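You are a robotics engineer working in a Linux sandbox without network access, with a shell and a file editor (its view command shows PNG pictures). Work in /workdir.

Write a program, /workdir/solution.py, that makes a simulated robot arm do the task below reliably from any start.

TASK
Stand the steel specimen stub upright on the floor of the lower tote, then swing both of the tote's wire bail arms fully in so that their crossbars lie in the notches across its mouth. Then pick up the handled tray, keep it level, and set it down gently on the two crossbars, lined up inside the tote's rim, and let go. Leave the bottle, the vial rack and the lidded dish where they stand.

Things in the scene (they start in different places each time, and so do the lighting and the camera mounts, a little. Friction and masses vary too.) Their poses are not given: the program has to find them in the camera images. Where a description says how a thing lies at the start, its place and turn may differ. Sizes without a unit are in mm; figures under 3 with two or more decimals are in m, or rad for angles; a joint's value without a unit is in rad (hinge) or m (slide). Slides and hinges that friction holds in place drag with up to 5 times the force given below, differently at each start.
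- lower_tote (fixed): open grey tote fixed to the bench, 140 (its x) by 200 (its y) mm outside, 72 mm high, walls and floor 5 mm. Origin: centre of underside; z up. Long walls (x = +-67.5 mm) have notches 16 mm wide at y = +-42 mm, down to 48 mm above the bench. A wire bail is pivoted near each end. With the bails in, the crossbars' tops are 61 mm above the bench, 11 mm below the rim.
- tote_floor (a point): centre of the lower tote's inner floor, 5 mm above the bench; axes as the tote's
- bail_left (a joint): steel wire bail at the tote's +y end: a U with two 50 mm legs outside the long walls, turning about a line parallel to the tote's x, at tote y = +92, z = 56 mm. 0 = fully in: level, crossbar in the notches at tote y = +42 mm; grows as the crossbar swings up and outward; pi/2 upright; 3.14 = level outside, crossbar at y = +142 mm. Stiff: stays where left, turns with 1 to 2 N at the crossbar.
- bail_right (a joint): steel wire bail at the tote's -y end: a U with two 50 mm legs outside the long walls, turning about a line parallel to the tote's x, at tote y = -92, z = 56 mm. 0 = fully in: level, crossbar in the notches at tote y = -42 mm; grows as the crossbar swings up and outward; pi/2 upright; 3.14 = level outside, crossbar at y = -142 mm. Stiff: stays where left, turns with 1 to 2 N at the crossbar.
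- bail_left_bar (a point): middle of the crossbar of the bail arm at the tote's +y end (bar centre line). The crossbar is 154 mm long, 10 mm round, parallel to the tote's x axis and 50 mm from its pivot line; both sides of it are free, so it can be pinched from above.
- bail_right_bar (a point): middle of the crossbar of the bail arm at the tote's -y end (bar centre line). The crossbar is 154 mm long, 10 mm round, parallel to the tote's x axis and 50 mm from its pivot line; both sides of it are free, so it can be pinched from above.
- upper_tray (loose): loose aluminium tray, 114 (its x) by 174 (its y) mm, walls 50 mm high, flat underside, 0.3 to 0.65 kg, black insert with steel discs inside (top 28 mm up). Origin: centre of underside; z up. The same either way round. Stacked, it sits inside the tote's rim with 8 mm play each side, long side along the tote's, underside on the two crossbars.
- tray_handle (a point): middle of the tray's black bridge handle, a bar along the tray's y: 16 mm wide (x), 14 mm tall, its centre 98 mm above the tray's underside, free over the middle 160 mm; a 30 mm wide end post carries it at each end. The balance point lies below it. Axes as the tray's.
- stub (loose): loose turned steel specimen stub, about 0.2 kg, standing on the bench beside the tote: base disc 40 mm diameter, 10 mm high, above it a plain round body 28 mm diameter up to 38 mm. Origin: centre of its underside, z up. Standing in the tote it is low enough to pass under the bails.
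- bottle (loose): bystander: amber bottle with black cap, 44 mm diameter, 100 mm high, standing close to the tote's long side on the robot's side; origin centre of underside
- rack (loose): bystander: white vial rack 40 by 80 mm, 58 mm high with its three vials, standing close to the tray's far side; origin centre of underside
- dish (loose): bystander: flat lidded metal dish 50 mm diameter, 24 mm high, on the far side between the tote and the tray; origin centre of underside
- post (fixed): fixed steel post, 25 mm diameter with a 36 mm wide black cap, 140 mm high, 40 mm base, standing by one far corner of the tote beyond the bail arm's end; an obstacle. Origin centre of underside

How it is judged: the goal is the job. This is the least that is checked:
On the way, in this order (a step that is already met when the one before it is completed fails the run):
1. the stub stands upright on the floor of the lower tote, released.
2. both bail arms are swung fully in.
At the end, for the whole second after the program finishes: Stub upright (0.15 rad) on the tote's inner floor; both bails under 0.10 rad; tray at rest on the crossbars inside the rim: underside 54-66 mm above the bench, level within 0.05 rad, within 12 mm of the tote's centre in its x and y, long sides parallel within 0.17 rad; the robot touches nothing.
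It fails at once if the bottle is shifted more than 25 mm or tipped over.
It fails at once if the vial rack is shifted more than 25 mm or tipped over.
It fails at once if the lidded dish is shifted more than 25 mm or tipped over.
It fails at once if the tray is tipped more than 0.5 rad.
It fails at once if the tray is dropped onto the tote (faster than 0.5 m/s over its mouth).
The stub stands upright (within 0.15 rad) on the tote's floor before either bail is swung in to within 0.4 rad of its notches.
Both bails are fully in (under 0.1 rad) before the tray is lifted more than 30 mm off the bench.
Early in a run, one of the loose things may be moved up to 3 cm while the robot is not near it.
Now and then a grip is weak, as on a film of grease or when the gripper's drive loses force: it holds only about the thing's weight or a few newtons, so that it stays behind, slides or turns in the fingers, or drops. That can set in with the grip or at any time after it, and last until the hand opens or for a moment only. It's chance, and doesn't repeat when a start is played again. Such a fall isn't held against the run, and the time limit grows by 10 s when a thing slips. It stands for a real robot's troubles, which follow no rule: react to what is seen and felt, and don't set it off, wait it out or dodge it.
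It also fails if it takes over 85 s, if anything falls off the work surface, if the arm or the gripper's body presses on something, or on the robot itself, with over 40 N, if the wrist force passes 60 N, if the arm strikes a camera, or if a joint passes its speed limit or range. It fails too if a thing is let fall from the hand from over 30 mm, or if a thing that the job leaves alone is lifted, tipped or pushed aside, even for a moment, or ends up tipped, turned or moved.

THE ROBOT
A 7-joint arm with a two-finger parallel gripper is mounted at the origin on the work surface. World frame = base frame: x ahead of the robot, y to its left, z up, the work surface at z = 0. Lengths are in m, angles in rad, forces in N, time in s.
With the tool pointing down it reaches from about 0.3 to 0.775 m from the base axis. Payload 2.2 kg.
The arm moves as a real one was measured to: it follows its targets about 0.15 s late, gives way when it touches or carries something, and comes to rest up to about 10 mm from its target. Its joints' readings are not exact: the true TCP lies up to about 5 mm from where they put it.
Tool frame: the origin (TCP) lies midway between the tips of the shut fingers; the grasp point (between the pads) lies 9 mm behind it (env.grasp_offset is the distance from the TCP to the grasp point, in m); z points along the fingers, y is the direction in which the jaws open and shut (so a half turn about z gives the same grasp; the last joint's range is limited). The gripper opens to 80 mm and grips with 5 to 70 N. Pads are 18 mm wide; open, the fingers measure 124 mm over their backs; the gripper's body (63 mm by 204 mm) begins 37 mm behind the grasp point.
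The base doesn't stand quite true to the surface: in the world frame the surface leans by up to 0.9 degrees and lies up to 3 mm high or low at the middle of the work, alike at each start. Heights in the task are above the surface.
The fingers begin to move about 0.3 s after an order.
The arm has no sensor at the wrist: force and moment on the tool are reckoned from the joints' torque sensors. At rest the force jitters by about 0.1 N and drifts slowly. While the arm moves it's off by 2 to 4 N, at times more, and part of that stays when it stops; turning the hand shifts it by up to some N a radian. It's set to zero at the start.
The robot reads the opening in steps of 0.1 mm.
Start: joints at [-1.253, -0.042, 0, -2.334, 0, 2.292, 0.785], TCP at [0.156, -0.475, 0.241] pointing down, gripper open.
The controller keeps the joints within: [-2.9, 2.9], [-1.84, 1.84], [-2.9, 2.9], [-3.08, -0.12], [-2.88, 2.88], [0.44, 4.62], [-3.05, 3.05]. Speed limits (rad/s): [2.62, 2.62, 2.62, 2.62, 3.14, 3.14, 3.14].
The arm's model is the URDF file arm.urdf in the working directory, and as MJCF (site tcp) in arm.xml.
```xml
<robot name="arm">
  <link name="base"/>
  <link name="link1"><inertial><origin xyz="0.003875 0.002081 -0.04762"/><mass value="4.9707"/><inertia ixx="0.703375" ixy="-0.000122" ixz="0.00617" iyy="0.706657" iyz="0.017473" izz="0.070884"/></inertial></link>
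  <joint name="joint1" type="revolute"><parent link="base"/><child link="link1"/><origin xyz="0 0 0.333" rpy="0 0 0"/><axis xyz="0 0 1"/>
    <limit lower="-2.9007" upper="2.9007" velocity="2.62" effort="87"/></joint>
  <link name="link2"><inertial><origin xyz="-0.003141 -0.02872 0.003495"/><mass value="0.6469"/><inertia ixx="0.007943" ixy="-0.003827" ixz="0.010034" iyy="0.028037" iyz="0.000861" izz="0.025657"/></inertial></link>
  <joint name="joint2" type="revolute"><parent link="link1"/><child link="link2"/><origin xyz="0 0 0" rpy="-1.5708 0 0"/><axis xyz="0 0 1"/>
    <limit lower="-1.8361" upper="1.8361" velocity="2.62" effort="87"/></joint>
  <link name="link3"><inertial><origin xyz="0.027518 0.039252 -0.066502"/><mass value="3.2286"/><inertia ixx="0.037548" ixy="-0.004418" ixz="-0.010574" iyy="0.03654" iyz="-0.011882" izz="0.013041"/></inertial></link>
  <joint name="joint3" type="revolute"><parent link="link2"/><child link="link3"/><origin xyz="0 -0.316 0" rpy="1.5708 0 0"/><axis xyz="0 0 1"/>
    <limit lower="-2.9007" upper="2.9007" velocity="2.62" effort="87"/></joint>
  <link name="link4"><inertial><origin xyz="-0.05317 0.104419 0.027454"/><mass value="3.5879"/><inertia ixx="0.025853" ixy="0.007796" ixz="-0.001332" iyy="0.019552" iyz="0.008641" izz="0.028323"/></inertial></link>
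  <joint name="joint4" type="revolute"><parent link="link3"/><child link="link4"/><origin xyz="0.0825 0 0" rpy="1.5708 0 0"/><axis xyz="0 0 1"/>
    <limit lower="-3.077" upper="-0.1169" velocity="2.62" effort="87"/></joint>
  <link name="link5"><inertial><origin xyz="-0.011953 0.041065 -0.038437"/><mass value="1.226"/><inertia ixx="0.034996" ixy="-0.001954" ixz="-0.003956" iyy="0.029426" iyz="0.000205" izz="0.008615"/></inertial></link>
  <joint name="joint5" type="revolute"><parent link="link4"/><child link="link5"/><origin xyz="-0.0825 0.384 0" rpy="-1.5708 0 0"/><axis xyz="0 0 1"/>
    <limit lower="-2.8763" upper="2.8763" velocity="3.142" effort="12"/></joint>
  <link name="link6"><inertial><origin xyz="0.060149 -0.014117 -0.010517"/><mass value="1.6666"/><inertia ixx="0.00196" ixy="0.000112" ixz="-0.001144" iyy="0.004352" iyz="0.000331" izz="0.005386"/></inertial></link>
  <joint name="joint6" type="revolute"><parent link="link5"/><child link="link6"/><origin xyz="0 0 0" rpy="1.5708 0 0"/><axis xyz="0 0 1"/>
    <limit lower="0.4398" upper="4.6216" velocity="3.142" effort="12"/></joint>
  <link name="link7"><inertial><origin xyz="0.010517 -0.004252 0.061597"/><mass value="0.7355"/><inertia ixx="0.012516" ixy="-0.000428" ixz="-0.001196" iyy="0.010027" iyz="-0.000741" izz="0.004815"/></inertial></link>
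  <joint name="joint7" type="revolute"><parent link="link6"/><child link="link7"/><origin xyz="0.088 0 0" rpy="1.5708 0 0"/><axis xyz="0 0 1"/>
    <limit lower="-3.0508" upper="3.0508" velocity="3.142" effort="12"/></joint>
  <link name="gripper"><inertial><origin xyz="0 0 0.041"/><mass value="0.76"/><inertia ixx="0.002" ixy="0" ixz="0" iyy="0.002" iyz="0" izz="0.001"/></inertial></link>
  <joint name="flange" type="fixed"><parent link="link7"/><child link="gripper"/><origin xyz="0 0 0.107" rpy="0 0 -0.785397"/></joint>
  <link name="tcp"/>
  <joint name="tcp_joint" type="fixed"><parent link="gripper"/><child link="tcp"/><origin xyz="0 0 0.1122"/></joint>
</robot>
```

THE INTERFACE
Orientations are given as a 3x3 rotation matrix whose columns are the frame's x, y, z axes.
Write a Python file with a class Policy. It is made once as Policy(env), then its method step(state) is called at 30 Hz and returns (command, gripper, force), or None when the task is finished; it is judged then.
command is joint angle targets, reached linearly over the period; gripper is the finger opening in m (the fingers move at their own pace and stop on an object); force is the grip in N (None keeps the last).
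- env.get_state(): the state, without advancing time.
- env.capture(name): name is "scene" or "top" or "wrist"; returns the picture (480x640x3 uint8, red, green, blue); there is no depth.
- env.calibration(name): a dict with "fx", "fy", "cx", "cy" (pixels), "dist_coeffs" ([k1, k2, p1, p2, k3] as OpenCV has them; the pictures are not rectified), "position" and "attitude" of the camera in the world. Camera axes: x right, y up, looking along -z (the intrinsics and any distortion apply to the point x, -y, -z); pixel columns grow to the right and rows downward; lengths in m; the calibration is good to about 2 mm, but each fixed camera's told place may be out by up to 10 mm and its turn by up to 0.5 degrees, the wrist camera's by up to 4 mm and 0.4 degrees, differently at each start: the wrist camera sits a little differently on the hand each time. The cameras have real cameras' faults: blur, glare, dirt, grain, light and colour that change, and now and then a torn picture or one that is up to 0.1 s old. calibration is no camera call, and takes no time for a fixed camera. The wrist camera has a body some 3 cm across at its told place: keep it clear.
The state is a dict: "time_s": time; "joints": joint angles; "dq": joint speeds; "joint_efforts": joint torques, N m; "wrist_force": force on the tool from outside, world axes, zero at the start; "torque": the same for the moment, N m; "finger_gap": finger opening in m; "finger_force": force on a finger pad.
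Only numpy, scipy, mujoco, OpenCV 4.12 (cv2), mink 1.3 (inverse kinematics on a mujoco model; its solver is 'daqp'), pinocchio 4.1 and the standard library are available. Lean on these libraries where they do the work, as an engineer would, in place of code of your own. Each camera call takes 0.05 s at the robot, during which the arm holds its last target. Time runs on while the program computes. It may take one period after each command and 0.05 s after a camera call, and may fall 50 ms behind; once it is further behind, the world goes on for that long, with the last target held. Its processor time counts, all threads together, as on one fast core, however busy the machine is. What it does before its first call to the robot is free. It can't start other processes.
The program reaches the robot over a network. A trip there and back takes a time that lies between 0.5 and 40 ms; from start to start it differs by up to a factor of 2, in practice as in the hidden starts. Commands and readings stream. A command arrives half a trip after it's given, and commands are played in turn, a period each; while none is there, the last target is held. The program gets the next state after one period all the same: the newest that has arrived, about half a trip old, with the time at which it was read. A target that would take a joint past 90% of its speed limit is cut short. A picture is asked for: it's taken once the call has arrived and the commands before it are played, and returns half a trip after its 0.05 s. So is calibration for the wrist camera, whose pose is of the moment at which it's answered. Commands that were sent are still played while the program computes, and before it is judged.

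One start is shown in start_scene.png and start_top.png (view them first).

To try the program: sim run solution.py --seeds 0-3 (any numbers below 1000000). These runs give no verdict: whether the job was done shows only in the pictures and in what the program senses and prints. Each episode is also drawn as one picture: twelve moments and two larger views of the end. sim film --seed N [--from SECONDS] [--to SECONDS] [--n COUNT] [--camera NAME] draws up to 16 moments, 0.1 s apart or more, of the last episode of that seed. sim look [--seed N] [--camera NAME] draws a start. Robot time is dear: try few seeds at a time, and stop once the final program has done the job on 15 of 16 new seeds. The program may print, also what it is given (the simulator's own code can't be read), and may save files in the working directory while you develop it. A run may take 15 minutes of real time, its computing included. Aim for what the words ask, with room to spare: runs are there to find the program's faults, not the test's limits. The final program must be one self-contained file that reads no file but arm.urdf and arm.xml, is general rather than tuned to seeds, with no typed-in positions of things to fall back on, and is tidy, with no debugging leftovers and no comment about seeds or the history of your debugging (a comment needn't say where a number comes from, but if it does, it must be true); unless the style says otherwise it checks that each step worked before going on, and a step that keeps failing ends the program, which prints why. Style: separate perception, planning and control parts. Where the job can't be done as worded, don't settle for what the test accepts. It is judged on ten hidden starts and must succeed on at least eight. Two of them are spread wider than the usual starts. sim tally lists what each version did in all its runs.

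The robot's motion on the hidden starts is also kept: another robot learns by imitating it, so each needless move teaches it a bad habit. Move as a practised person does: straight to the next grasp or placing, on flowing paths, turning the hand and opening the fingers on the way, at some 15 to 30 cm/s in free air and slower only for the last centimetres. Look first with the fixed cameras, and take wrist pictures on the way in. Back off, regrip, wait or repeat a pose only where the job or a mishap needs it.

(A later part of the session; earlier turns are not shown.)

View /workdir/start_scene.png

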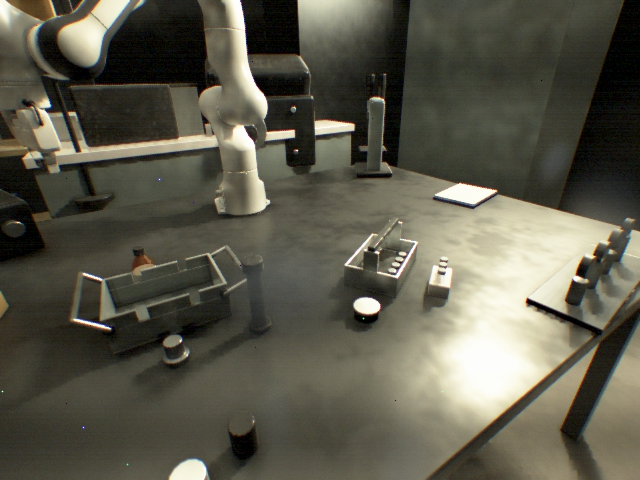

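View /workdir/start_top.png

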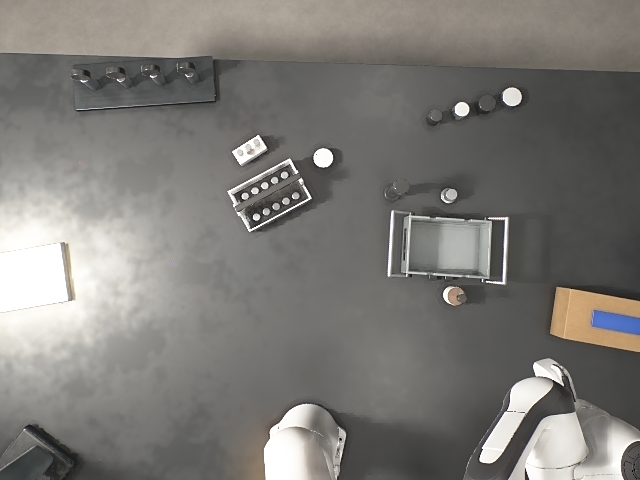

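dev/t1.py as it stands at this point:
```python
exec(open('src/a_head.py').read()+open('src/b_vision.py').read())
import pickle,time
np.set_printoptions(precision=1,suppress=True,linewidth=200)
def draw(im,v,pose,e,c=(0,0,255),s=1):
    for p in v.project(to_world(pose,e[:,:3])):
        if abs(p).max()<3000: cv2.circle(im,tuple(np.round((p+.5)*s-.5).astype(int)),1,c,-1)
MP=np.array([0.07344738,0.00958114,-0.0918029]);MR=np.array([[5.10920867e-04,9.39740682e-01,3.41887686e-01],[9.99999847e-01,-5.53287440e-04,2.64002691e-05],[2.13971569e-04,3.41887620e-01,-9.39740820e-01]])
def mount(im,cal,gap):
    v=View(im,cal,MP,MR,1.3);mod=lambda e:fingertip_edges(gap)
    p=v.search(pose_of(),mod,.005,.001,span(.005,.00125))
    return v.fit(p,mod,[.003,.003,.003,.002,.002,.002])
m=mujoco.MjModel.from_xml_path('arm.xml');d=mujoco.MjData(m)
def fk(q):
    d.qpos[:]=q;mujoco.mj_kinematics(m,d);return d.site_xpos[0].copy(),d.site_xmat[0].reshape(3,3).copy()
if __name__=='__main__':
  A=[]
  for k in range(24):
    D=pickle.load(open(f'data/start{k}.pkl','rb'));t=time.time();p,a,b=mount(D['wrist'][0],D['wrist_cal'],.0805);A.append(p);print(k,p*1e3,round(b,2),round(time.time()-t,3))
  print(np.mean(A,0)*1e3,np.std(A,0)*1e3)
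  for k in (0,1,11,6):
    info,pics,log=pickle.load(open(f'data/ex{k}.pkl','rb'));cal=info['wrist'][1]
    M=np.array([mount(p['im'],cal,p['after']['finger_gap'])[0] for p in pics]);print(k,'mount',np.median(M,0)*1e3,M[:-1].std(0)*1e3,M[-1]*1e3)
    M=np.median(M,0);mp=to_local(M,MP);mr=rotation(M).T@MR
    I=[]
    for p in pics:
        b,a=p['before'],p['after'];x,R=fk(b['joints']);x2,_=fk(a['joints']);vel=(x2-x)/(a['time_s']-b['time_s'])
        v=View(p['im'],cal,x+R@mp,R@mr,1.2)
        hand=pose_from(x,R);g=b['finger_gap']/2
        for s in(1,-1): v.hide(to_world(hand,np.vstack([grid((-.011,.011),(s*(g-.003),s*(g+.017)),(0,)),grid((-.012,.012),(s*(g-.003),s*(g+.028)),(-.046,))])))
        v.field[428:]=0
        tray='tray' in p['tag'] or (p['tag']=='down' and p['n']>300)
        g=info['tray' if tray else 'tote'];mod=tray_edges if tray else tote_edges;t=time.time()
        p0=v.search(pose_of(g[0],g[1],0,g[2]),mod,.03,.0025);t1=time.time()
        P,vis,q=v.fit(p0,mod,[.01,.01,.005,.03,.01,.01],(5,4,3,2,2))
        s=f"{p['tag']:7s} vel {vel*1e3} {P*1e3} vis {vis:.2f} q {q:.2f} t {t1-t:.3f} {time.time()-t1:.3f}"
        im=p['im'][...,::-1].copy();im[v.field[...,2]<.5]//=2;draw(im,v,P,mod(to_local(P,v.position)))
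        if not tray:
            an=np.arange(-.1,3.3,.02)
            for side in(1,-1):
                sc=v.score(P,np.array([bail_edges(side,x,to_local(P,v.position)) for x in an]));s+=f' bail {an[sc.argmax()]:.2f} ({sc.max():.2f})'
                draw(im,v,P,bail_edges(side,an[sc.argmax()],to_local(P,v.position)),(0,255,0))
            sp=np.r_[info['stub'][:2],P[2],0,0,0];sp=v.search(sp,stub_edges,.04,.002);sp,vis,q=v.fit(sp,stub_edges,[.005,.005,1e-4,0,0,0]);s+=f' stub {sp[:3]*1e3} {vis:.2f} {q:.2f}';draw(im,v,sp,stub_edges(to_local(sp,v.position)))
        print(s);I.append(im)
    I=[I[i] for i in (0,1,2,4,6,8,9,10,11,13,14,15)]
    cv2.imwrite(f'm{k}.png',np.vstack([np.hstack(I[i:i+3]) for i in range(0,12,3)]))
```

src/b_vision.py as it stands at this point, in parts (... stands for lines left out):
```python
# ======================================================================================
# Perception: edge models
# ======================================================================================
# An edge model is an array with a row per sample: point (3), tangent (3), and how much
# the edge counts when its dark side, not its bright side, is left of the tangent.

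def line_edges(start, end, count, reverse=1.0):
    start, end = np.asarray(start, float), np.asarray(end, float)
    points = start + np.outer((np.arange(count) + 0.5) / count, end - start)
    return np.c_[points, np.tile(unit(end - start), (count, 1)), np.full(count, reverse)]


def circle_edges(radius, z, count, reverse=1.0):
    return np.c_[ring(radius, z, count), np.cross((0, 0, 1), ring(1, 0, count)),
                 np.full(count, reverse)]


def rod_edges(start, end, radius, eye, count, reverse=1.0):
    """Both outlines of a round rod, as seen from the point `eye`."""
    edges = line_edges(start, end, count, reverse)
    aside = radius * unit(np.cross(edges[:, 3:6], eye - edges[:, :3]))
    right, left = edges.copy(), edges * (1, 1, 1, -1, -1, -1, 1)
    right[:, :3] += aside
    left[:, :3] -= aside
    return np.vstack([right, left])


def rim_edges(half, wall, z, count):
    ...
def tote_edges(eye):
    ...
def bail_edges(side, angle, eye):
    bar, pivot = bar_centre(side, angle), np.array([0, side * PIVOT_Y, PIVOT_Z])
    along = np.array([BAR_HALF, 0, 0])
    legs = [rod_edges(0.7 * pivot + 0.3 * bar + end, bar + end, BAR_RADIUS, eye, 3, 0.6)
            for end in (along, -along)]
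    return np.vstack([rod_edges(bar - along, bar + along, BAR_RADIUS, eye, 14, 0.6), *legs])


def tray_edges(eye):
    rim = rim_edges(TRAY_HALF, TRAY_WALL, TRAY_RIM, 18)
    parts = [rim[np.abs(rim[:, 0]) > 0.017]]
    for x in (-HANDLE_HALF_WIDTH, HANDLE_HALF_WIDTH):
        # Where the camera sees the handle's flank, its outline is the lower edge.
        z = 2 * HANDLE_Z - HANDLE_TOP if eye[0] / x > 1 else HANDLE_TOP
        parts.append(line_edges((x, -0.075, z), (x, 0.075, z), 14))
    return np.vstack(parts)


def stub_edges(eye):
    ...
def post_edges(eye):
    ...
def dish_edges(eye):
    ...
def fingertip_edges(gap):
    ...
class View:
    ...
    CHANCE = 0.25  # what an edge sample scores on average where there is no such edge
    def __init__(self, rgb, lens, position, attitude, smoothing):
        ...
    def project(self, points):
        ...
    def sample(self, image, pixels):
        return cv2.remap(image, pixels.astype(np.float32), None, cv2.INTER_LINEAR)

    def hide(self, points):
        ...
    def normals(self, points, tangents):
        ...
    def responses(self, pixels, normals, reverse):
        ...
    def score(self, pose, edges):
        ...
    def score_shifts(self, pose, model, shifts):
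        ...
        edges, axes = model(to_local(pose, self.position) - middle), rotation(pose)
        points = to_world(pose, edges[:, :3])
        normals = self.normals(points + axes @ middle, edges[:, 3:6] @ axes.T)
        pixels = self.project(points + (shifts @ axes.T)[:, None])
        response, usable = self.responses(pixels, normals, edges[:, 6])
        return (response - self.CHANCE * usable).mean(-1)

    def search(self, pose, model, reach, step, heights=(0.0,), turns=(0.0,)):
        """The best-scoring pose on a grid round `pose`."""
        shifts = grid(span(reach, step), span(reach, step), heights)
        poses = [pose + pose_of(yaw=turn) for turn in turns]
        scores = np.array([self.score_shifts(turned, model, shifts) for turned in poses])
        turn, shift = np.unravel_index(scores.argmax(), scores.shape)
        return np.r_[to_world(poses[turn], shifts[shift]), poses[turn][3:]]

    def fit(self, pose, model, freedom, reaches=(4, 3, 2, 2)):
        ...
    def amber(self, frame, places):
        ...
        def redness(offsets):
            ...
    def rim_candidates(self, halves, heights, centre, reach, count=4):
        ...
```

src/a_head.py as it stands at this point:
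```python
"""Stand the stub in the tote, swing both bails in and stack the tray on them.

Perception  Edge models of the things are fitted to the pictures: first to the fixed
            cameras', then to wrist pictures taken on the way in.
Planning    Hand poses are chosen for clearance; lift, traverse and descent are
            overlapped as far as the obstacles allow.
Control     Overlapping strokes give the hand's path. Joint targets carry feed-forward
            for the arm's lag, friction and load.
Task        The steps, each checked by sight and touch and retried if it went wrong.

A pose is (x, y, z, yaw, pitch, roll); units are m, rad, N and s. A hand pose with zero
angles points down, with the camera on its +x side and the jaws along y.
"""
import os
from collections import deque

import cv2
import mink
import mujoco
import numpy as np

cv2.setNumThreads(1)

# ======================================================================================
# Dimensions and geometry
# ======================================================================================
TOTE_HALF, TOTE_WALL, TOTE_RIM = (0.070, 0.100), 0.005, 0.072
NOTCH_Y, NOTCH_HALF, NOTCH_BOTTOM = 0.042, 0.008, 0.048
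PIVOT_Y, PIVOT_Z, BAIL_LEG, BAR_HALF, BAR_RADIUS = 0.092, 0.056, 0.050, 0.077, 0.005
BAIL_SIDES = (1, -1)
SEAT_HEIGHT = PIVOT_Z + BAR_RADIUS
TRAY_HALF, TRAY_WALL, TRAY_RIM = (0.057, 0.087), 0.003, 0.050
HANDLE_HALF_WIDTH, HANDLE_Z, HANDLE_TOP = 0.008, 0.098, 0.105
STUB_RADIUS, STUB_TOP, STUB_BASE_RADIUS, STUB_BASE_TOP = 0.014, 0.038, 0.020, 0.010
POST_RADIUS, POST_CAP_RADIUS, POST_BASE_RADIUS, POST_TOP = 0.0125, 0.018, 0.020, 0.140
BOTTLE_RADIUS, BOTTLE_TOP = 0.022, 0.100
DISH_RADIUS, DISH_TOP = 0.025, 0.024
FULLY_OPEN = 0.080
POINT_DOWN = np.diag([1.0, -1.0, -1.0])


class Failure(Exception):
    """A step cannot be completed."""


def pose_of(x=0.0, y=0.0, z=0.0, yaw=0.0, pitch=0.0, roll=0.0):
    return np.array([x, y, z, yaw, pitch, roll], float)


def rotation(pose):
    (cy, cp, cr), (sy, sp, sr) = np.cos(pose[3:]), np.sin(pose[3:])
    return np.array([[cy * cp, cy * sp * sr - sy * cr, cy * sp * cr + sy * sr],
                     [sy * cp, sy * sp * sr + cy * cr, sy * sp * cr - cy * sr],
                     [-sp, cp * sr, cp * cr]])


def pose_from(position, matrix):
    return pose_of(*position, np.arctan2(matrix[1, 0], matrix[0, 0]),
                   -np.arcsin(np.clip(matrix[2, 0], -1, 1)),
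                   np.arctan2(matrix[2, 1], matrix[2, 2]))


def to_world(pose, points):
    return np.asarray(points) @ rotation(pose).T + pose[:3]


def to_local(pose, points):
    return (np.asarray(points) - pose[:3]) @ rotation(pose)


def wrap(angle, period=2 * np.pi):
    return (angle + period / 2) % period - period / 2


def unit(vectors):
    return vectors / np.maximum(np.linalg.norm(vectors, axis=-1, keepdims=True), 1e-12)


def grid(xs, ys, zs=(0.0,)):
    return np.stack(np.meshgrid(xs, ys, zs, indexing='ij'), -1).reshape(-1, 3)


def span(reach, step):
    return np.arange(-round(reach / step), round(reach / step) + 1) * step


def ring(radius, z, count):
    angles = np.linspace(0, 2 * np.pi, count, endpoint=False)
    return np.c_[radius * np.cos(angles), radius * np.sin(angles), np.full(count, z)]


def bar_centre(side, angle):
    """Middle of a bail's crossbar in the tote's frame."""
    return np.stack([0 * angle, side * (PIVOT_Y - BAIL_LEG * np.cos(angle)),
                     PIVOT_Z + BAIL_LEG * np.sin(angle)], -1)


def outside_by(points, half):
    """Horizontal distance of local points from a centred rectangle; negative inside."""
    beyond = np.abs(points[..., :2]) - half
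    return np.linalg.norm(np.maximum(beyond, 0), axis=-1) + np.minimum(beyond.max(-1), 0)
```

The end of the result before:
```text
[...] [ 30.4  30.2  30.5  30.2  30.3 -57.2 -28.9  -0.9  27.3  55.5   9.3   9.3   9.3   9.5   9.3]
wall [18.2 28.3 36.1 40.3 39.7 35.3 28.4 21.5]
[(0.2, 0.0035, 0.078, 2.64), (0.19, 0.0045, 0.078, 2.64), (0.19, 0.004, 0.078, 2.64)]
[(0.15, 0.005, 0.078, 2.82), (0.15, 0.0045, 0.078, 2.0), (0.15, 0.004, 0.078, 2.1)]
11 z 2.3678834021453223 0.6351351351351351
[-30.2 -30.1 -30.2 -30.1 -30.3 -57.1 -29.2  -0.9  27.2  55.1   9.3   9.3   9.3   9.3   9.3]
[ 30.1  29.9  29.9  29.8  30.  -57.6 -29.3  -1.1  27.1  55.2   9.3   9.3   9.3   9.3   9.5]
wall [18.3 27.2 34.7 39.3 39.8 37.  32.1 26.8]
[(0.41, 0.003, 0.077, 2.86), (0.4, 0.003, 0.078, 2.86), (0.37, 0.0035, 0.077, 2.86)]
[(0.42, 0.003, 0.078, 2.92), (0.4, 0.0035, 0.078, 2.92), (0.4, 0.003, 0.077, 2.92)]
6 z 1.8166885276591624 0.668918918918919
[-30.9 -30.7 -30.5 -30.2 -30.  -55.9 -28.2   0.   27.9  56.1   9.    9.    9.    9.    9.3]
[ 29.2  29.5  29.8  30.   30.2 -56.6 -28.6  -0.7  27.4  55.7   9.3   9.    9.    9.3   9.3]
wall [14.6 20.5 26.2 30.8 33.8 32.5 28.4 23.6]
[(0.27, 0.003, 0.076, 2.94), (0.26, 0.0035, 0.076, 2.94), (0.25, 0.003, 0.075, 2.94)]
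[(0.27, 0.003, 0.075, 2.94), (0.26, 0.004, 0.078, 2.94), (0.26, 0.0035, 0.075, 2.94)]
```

```bash
cd /workdir; python - <<'E'
s=open('src/b_vision.py').read()
a=s.index('def line_edges');b=s.index('def circle_edges')
s=s[:a]+'''def line_edges(start, end, count, reverse=1.0):
    start, end = np.asarray(start, float)[..., None, :], np.asarray(end, float)[..., None, :]
    points = start + (np.arange(count)[:, None] + 0.5) / count * (end - start)
    tangents = np.broadcast_to(unit(end - start), points.shape)
    return np.concatenate([points, tangents, np.full_like(points[..., :1], reverse)], -1)


'''+s[b:]
s=s.replace('''np.cross(edges[:, 3:6], eye - edges[:, :3]))''','''np.cross(edges[..., 3:6], eye - edges[..., :3]))''').replace('right[:, :3] +=','right[..., :3] +=').replace('left[:, :3] -=','left[..., :3] -=').replace('return np.vstack([right, left])','return np.concatenate([right, left], -2)')
s=s.replace('''bar + end, BAR_RADIUS, eye, 3, 0.6)''','''bar + end, LEG_RADIUS, eye, 5, 0.6)''').replace('''    return np.vstack([rod_edges(bar - along, bar + along, BAR_RADIUS, eye, 14, 0.6), *legs])''','''    crossbar = rod_edges(bar - along, bar + along, BAR_RADIUS, eye, 14, 0.6)
    return np.concatenate([crossbar, *legs], -2)''')
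s=s.replace('''        parts.append(line_edges((x, -0.075, z), (x, 0.075, z), 14))
''','''        parts.append(line_edges((x, -0.075, z), (x, 0.075, z), 14))
    disc = circle_edges(DISC_RADIUS, DISC_TOP, 8, 0.0)
    parts += [disc + np.r_[centre, 0, 0, 0, 0] for centre in DISC_CENTRES]
''').replace('TRAY_RIM, 18)','TRAY_RIM, 14)')
s=s.replace('''    def search(self''','''    def score_area(self, pose, model, shifts):
        """As score_shifts, for an area so wide that the outlines change across it."""
        tiles = np.floor((shifts[:, :2] - shifts[:, :2].min(0)) / 0.06) @ (1, 100)
        scores = np.zeros(len(shifts))
        for tile in np.unique(tiles):
            scores[tiles == tile] = self.score_shifts(pose, model, shifts[tiles == tile])
        return scores

    def search(self''')
open('src/b_vision.py','w').write(s)
s=open('src/a_head.py').read()
s=s.replace('''PIVOT_Y, PIVOT_Z, BAIL_LEG, BAR_HALF, BAR_RADIUS = 0.092, 0.056, 0.050, 0.077, 0.005
''','''PIVOT_Y, PIVOT_Z, BAIL_LEG, LEG_RADIUS = 0.092, 0.056, 0.050, 0.0035
BAR_HALF, BAR_RADIUS = 0.077, 0.005
''').replace('(0.057, 0.087), 0.003, 0.050\n','''(0.057, 0.087), 0.004, 0.050
DISC_RADIUS, DISC_TOP = 0.009, 0.028
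DISC_CENTRES = [(x, 0.028 * row, 0) for x in (-0.030, 0.030) for row in range(-2, 3)]
''').replace('NOTCH_Y, NOTCH_HALF, NOTCH_BOTTOM = 0.042, 0.008, 0.048','NOTCH_Y, NOTCH_HALF = 0.042, 0.008').replace('DISH_RADIUS, DISH_TOP = 0.025, 0.024\n','DISH_RADIUS, DISH_TOP = 0.025, 0.024\nRACK_TOP = 0.058\n')
open('src/a_head.py','w').write(s)
E
cat > src/c_scene.py <<'E'
# ======================================================================================
# Perception: what is known of the scene
# ======================================================================================
class Track:
    """A thing's pose: a rough guess until there are wrist sightings to average."""

    def __init__(self, guess):
        self.pose, self.sightings = guess, []

    def add(self, pose, view):
        self.sightings.append(np.r_[pose, view.hand[:3], 0.001 + 0.025 * view.speed])
        self.pose = self.near(view.hand)

    def near(self, hand):
        """Robust mean, favouring slow sightings from where the arm's errors are like here."""
        if not self.sightings:
            return self.pose
        poses, hands, spreads = np.split(np.array(self.sightings), (6, 9), axis=1)
        weights = 1 / (spreads[:, 0] ** 2 + 0.03 ** 2 * ((hands - hand[:3]) ** 2).sum(1))
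        apart = np.linalg.norm(poses[:, None, :3] - poses[:, :3], axis=-1)
        support = weights / (1 + (apart / 0.004) ** 2) ** 2
        return np.average(poses, 0, support[support.sum(1).argmax()])


class Scene:
    """Finds the things and keeps their poses up to date.

    Bails, post, bottle and dish are measured against the tote as the same picture shows
    it, so that a camera's own pose error drops out.
    """

    ANGLES = np.arange(-0.15, 3.3, 0.02)
    TURNS = span(0.024, 0.012)
    RIGID = (0.01, 0.01, 0.004, 0.02, 0.008, 0.008)
    FLAT = (0.01, 0.01, 0.0, 0.02, 0.0, 0.0)
    UPRIGHT = (0.005, 0.005, 0.0, 0.0, 0.0, 0.0)
    WORK_CENTRE, WORK_REACH = (0.52, 0.0), 0.52

    def __init__(self, top, side):
        self.fixed_tote = {}
        self.bail_evidence = {s: np.zeros(len(self.ANGLES)) for s in BAIL_SIDES}
        totes, trays = top.rim_candidates(
            [np.subtract(TOTE_HALF, TOTE_WALL / 2), np.subtract(TRAY_HALF, TRAY_WALL / 2)],
            [TOTE_RIM, TRAY_RIM], self.WORK_CENTRE, self.WORK_REACH)
        self.tray = Track(self.best_fit(top, trays, tray_edges, 'tray'))
        totes = [t for t in totes if np.linalg.norm(t[:2] - self.tray.pose[:2]) > 0.1]
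        self.tote = Track(self.best_fit(top, totes, tote_edges, 'tote'))
        self.weigh_bails(top, self.tote.pose)
        rough = side.search(self.tote.pose, self.whole_tote_edges, 0.036, 0.003)
        self.fixed_tote = {'top': self.tote.pose,
                           'scene': side.fit(rough, tote_edges, self.RIGID, (3, 2, 2))[0]}
        self.weigh_bails(side, self.fixed_tote['scene'])
        views = [(top, self.fixed_tote['top']), (side, self.fixed_tote['scene'])]

        places = grid(span(0.24, 0.003), span(0.24, 0.003))
        from_tote = outside_by(places, TOTE_HALF)
        from_tray = outside_by(to_local(self.tray.pose, to_world(self.tote.pose, places)), TRAY_HALF)
        free = (from_tote > 0.018) & (from_tray > 0.015)
        near_side = places[free & (places[:, 0] < -TOTE_HALF[0]) & (from_tote < 0.1)]
        self.bottle = near_side[top.amber(self.tote.pose, near_side).argmax()]
        free &= np.linalg.norm(places - self.bottle, axis=1) > 0.035
        corners = free & (places[:, 0] > 0.06) & (np.abs(places[:, 1]) > 0.06) & (from_tote < 0.13)
        self.post = self.likeliest(views, post_edges, places[corners])
        free &= np.linalg.norm(places - self.post, axis=1) > 0.035
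        stub = self.likeliest(views, stub_edges, places[free & (from_tote < 0.12)])
        self.stub = Track(pose_of(*to_world(self.tote.pose, stub)))
        around = stub + grid(span(0.12, 0.003), span(0.12, 0.003))
        around = around[np.linalg.norm(around - stub, axis=1) > 0.04]
        scores = top.score_area(self.tote.pose, dish_edges, around)
        self.dish = around[scores.argmax()] if scores.max() > 0.4 else None

    def best_fit(self, view, candidates, model, name):
        fits = [view.fit(view.search(pose, model, 0.004, 0.001, turns=self.TURNS), model,
                         self.FLAT, (2, 2))[0] for pose in candidates]
        scores = [view.score(pose, model(to_local(pose, view.position))) for pose in fits]
        if max(scores, default=0) < 0.08:
            raise Failure(f'the top camera does not show the {name}')
        return fits[np.argmax(scores)]

    @staticmethod
    def likeliest(views, model, places):
        return places[sum(view.score_area(tote, model, places) for view, tote in views).argmax()]

    def whole_tote_edges(self, eye):
        bails = [bail_edges(side, self.bail(side), eye) for side in BAIL_SIDES
                 if self.bail_evidence[side].any()]
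        return np.vstack([tote_edges(eye)[::2], *bails])

    def weigh_bails(self, view, tote):
        for side in BAIL_SIDES:
            edges = bail_edges(side, self.ANGLES, to_local(tote, view.position))
            self.bail_evidence[side] += view.score(tote, edges)

    def bail(self, side):
        return self.ANGLES[np.convolve(self.bail_evidence[side], (1, 2, 1), 'same').argmax()]


E
cat > dev/t3.py <<'E'
exec(''.join(open(f'src/{n}.py').read() for n in('a_head','b_vision','c_scene')))
import pickle,time
np.set_printoptions(precision=1,suppress=True,linewidth=200)
def draw(im,v,pose,e,c=(0,0,255),s=1):
    for p in v.project(to_world(pose,e[:,:3])):
        if abs(p).max()<3000: cv2.circle(im,tuple(np.round((p+.5)*s-.5).astype(int)),1,c,-1)
I=[];J=[]
for k in range(24):
    D=pickle.load(open(f'data/start{k}.pkl','rb'));t=time.time()
    V=[View(D[n][0],D[n+'_cal'],D[n+'_cal']['position'],D[n+'_cal']['attitude'],.8) for n in('top','scene')]
    S=Scene(*V);T=S.tote.pose;dt=time.time()-t
    sc=lambda v,p,m:round(float(v.score(p,m(to_local(p,v.position)))),2)
    print(k,T[:4]*1e3,sc(V[0],T,tote_edges),sc(V[0],S.tray.pose,tray_edges),(S.fixed_tote['scene']-T)[:4]*1e3,'bails %.2f %.2f'%(S.bail(1),S.bail(-1)),'post',S.post[:2]*1e3,'bottle',S.bottle[:2]*1e3,'stub',to_local(T,S.stub.pose[:3])[:2]*1e3,'dish',None if S.dish is None else S.dish[:2]*1e3,round(dt,2))
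    for v,n,L,box in zip(V,('top','scene'),(I,J),((105,525,520,1050),(255,675,200,760))):
        P=S.fixed_tote[n];im=cv2.resize(v.rgb[...,::-1],None,fx=1.5,fy=1.5);e=to_local(P,v.position)
        draw(im,v,P,S.whole_tote_edges(e)[::2],s=1.5)
        for pl,mod in((S.post,post_edges),(to_local(T,S.stub.pose[:3]),stub_edges),(S.bottle,lambda e:circle_edges(.011,.1,8))):
            draw(im,v,np.r_[to_world(P,pl),P[3:]],mod(e-pl)[::2],(0,255,0),1.5)
        if n=='top':draw(im,v,S.tray.pose,tray_edges(e)[:100:2],s=1.5)
        c=(v.project(P[:3])*1.5).astype(int);L.append(cv2.getRectSubPix(im,(400,300),(float(c[0]),float(c[1]-10))))
for n,L in(('m0',I),('m1',J)):cv2.imwrite(n+'.png',np.vstack([np.hstack(L[i:i+4]) for i in range(0,24,4)]))
E
OMP_NUM_THREADS=1 python dev/t3.py
```

View /workdir/m1.png

```text
Traceback (most recent call last):
  File "/workdir/dev/t3.py", line 11, in <module>
    S=Scene(*V);T=S.tote.pose;dt=time.time()-t
  File "<string>", line 401, in __init__
  File "<string>", line 431, in best_fit
  File "<string>", line 259, in score
  File "<string>", line 251, in responses
  File "<string>", line 238, in sample
cv2.error: OpenCV(4.12.0) /io/opencv/modules/imgproc/src/imgwarp.cpp:1821: error: (-215:Assertion failed) ((map1.type() == CV_32FC2 || map1.type() == CV_16SC2) && map2.empty()) || (map1.type() == CV_32FC1 && map2.type() == CV_32FC1) in function 'remap'
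```

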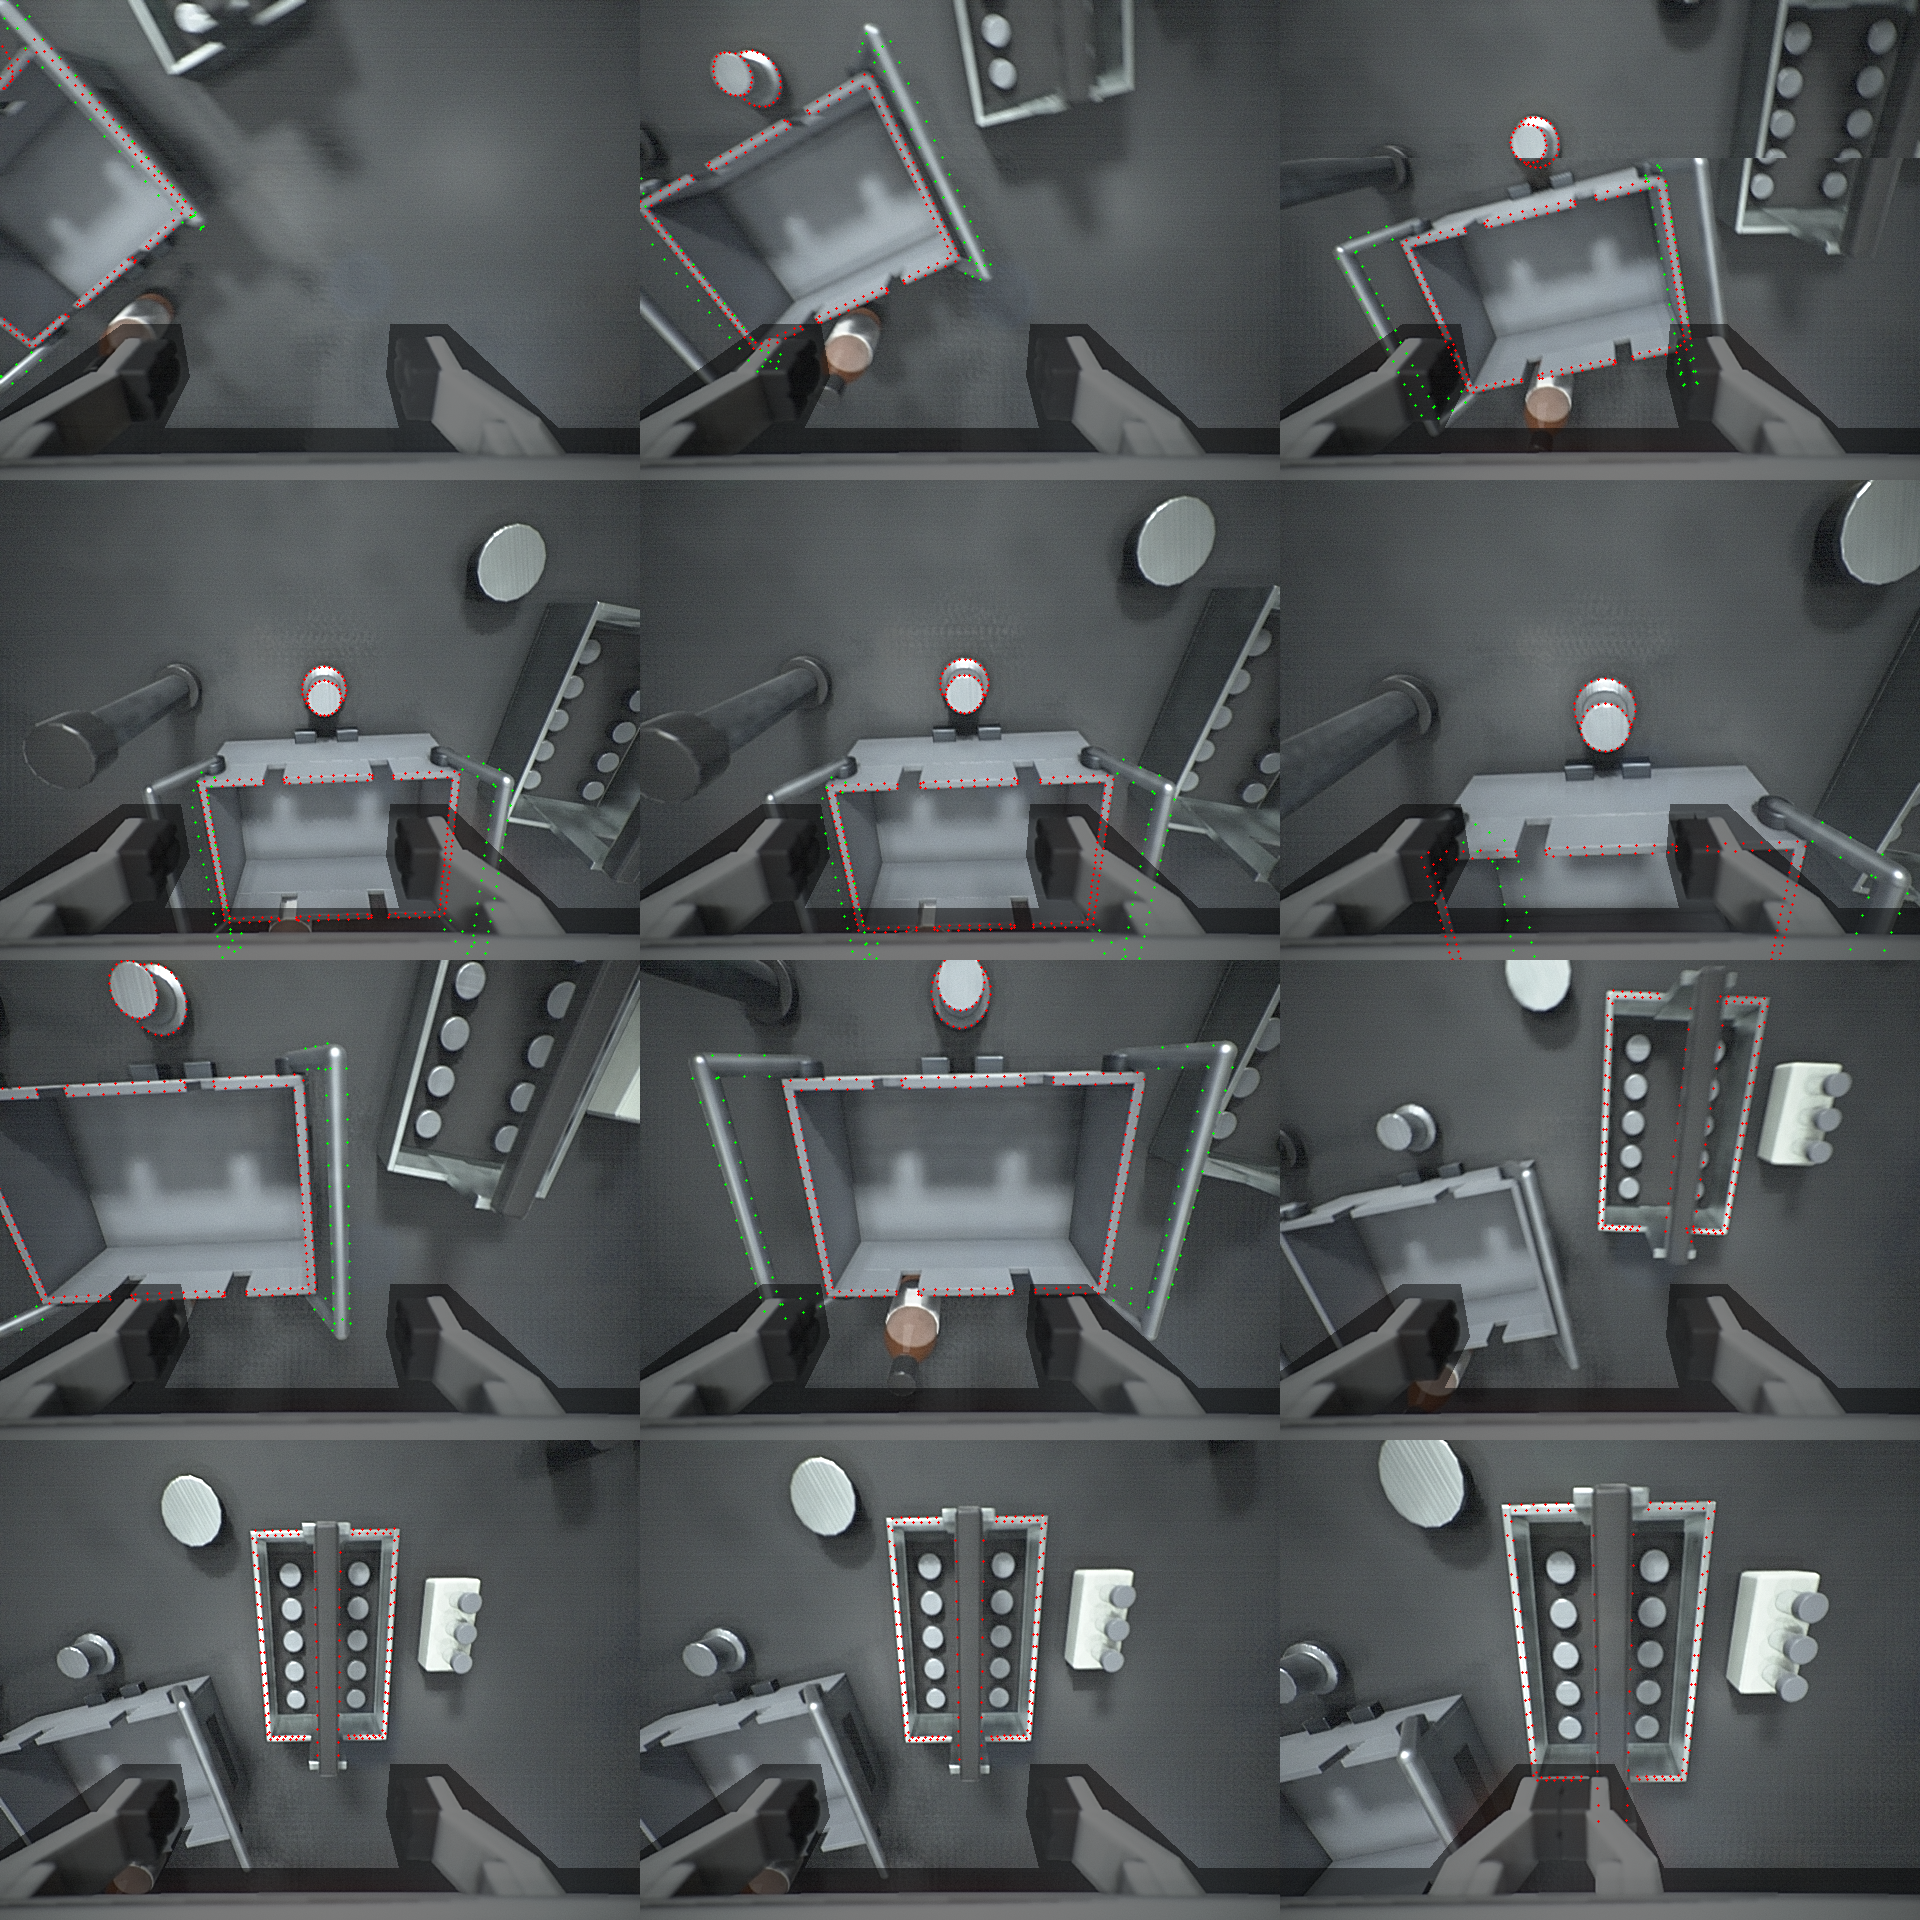

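```bash
cd /workdir; python - <<'E'
s=open('src/b_vision.py').read()
s=s.replace('''        return cv2.remap(image, pixels.astype(np.float32), None, cv2.INTER_LINEAR)
''','''        rows = pixels.reshape(-1, *pixels.shape[-2:]).astype(np.float32)
        values = cv2.remap(image, rows, None, cv2.INTER_LINEAR)
        return values.reshape(pixels.shape[:-1] + image.shape[2:])
''')
open('src/b_vision.py','w').write(s)
E
OMP_NUM_THREADS=1 python dev/t3.py
```

View /workdir/m1.png

```text
0 [ 530.2 -115.9    0.  -293.7] 0.36 0.41 [-12.   -1.6   4.4   2. ] bails 2.95 2.67 post [132. 135.] bottle [-114.  -81.] stub [141.   6.] dish None 0.41
1 [491.8 107.7   0.  271.3] 0.33 0.41 [ 15.3 -20.4  -0.6   0.6] bails 2.23 2.09 post [123. 135.] bottle [-120.   45.] stub [120.   0.] dish None 0.38
2 [ 557.9 -123.4    0.  -246.6] 0.31 0.36 [-11.5   2.1  -3.7   5.2] bails 2.69 2.03 post [129. 138.] bottle [-120.   30.] stub [135. -18.] dish [243.  33.] 0.4
3 [527.5 146.7   0.   51.2] 0.37 0.34 [ 4.4  0.6 -0.9  1.5] bails 2.77 1.95 post [126. 132.] bottle [-117.   12.] stub [120. -36.] dish [ 177. -138.] 0.38
4 [ 504.7 -268.6    0.  -260.6] 0.29 0.4 [ 3.3 -5.   2.4  6.8] bails 2.93 2.27 post [126. 141.] bottle [-117.   48.] stub [129.  15.] dish None 0.39
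5 [ 494.2  181.6    0.  -140.7] 0.37 0.41 [-1.5 -5.6 -0.2  4.9] bails 2.93 2.89 post [126. 138.] bottle [-117.   72.] stub [141.  -9.] dish None 0.38
6 [ 500.  -116.5    0.   -72. ] 0.29 0.28 [ 4.4  4.3 -1.2  3.6] bails 3.03 2.07 post [123. 132.] bottle [-123.   78.] stub [120. -69.] dish None 0.4
7 [ 472.2  251.3    0.  -159.3] 0.38 0.39 [ 0.9 11.6 -0.7  0.1] bails 2.81 2.61 post [132. 135.] bottle [-117.   -6.] stub [129. -45.] dish None 0.39
8 [ 477.3 -173.2    0.   161.7] 0.28 0.39 [14.5  0.8 -3.4  8.5] bails 2.33 2.59 post [126. 132.] bottle [-120.  -57.] stub [129. -51.] dish None 0.39
9 [438.5 148.9   0.  159.1] 0.28 0.33 [-17.1  -6.3   0.5   6.8] bails 2.51 2.95 post [126. 138.] bottle [-120.   51.] stub [129. -24.] dish None 0.38
10 [ 461.7 -299.3    0.  -215.5] 0.3 0.4 [ 3.   3.4 -2.2  0.1] bails 2.63 2.25 post [120. 138.] bottle [-117.   39.] stub [138.   9.] dish None 0.38
11 [ 403.  -153.5    0.  -282. ] 0.33 0.39 [ 8.7 -7.  -2.9  1.2] bails 2.77 2.87 post [132. 135.] bottle [-114.  -36.] stub [132. -39.] dish None 0.39
12 [ 434.3  259.2    0.  -195.9] 0.37 0.4 [ 15.  -19.   -1.5  -1.6] bails 2.95 2.35 post [126. 132.] bottle [-120.  -39.] stub [138. -75.] dish None 0.39
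13 [ 483.1  218.8    0.  -143.5] 0.34 0.37 [-9.4 -9.8 -0.5  0.2] bails 2.61 3.01 post [129. 129.] bottle [-120.  -15.] stub [141. -45.] dish None 0.39
14 [449.  136.4   0.  220.6] 0.34 0.41 [-5.7  0.3 -0.6  2.9] bails 2.89 2.07 post [126. 138.] bottle [-114.   36.] stub [132.  -0.] dish None 0.39
15 [ 430.1 -228.9    0.  -274.9] 0.31 0.43 [ 1.8 -7.2 -3.2  0.6] bails 2.57 2.15 post [126. 129.] bottle [-117.   72.] stub [141.   3.] dish None 0.37
16 [557.   45.6   0.  -91.3] 0.33 0.38 [18.   5.2 -1.7  5.6] bails 2.39 2.67 post [129. 129.] bottle [-123.   30.] stub [135. -57.] dish [198. -93.] 0.38
17 [ 414.6 -252.9    0.   -78.4] 0.31 0.44 [ 15.6 -10.6  -2.5   0.6] bails 2.15 2.29 post [129. 135.] bottle [-123.   78.] stub [117. -51.] dish None 0.4
18 [ 472.1  266.8    0.  -248.3] 0.34 0.37 [ 7.5 -9.5 -1.2  4.7] bails 2.59 2.57 post [132. 135.] bottle [-108.   66.] stub [120. -42.] dish None 0.39
19 [ 435.1  303.5    0.  -251.9] 0.35 0.36 [-10.   -1.9  -0.8  -0.1] bails 2.87 2.29 post [126. 129.] bottle [-120.   15.] stub [138.  18.] dish None 0.39
20 [451.3 176.6   0.   15.2] 0.28 0.39 [ 5.7  2.2 -1.2  3.7] bails 2.27 2.95 post [132. 129.] bottle [-123.  -69.] stub [129. -12.] dish None 0.39
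21 [ 516.  -250.2    0.  -250.6] 0.35 0.39 [-10.1 -11.4   1.9   3.1] bails 2.65 2.39 post [123. 132.] bottle [-114.  -45.] stub [135. -54.] dish None 0.38
22 [421.5 286.2   0.   88.7] 0.38 0.43 [ 2.7  1.1 -0.8  2.6] bails 2.63 2.77 post [129. 126.] bottle [-117.  -30.] stub [129. -15.] dish None 0.38
23 [ 465.4 -270.6    0.  -239.7] 0.29 0.42 [-0.2  7.3 -2.7  3.6] bails 2.19 2.59 post [129. 135.] bottle [-123.   -9.] stub [129. -33.] dish None 0.4
```

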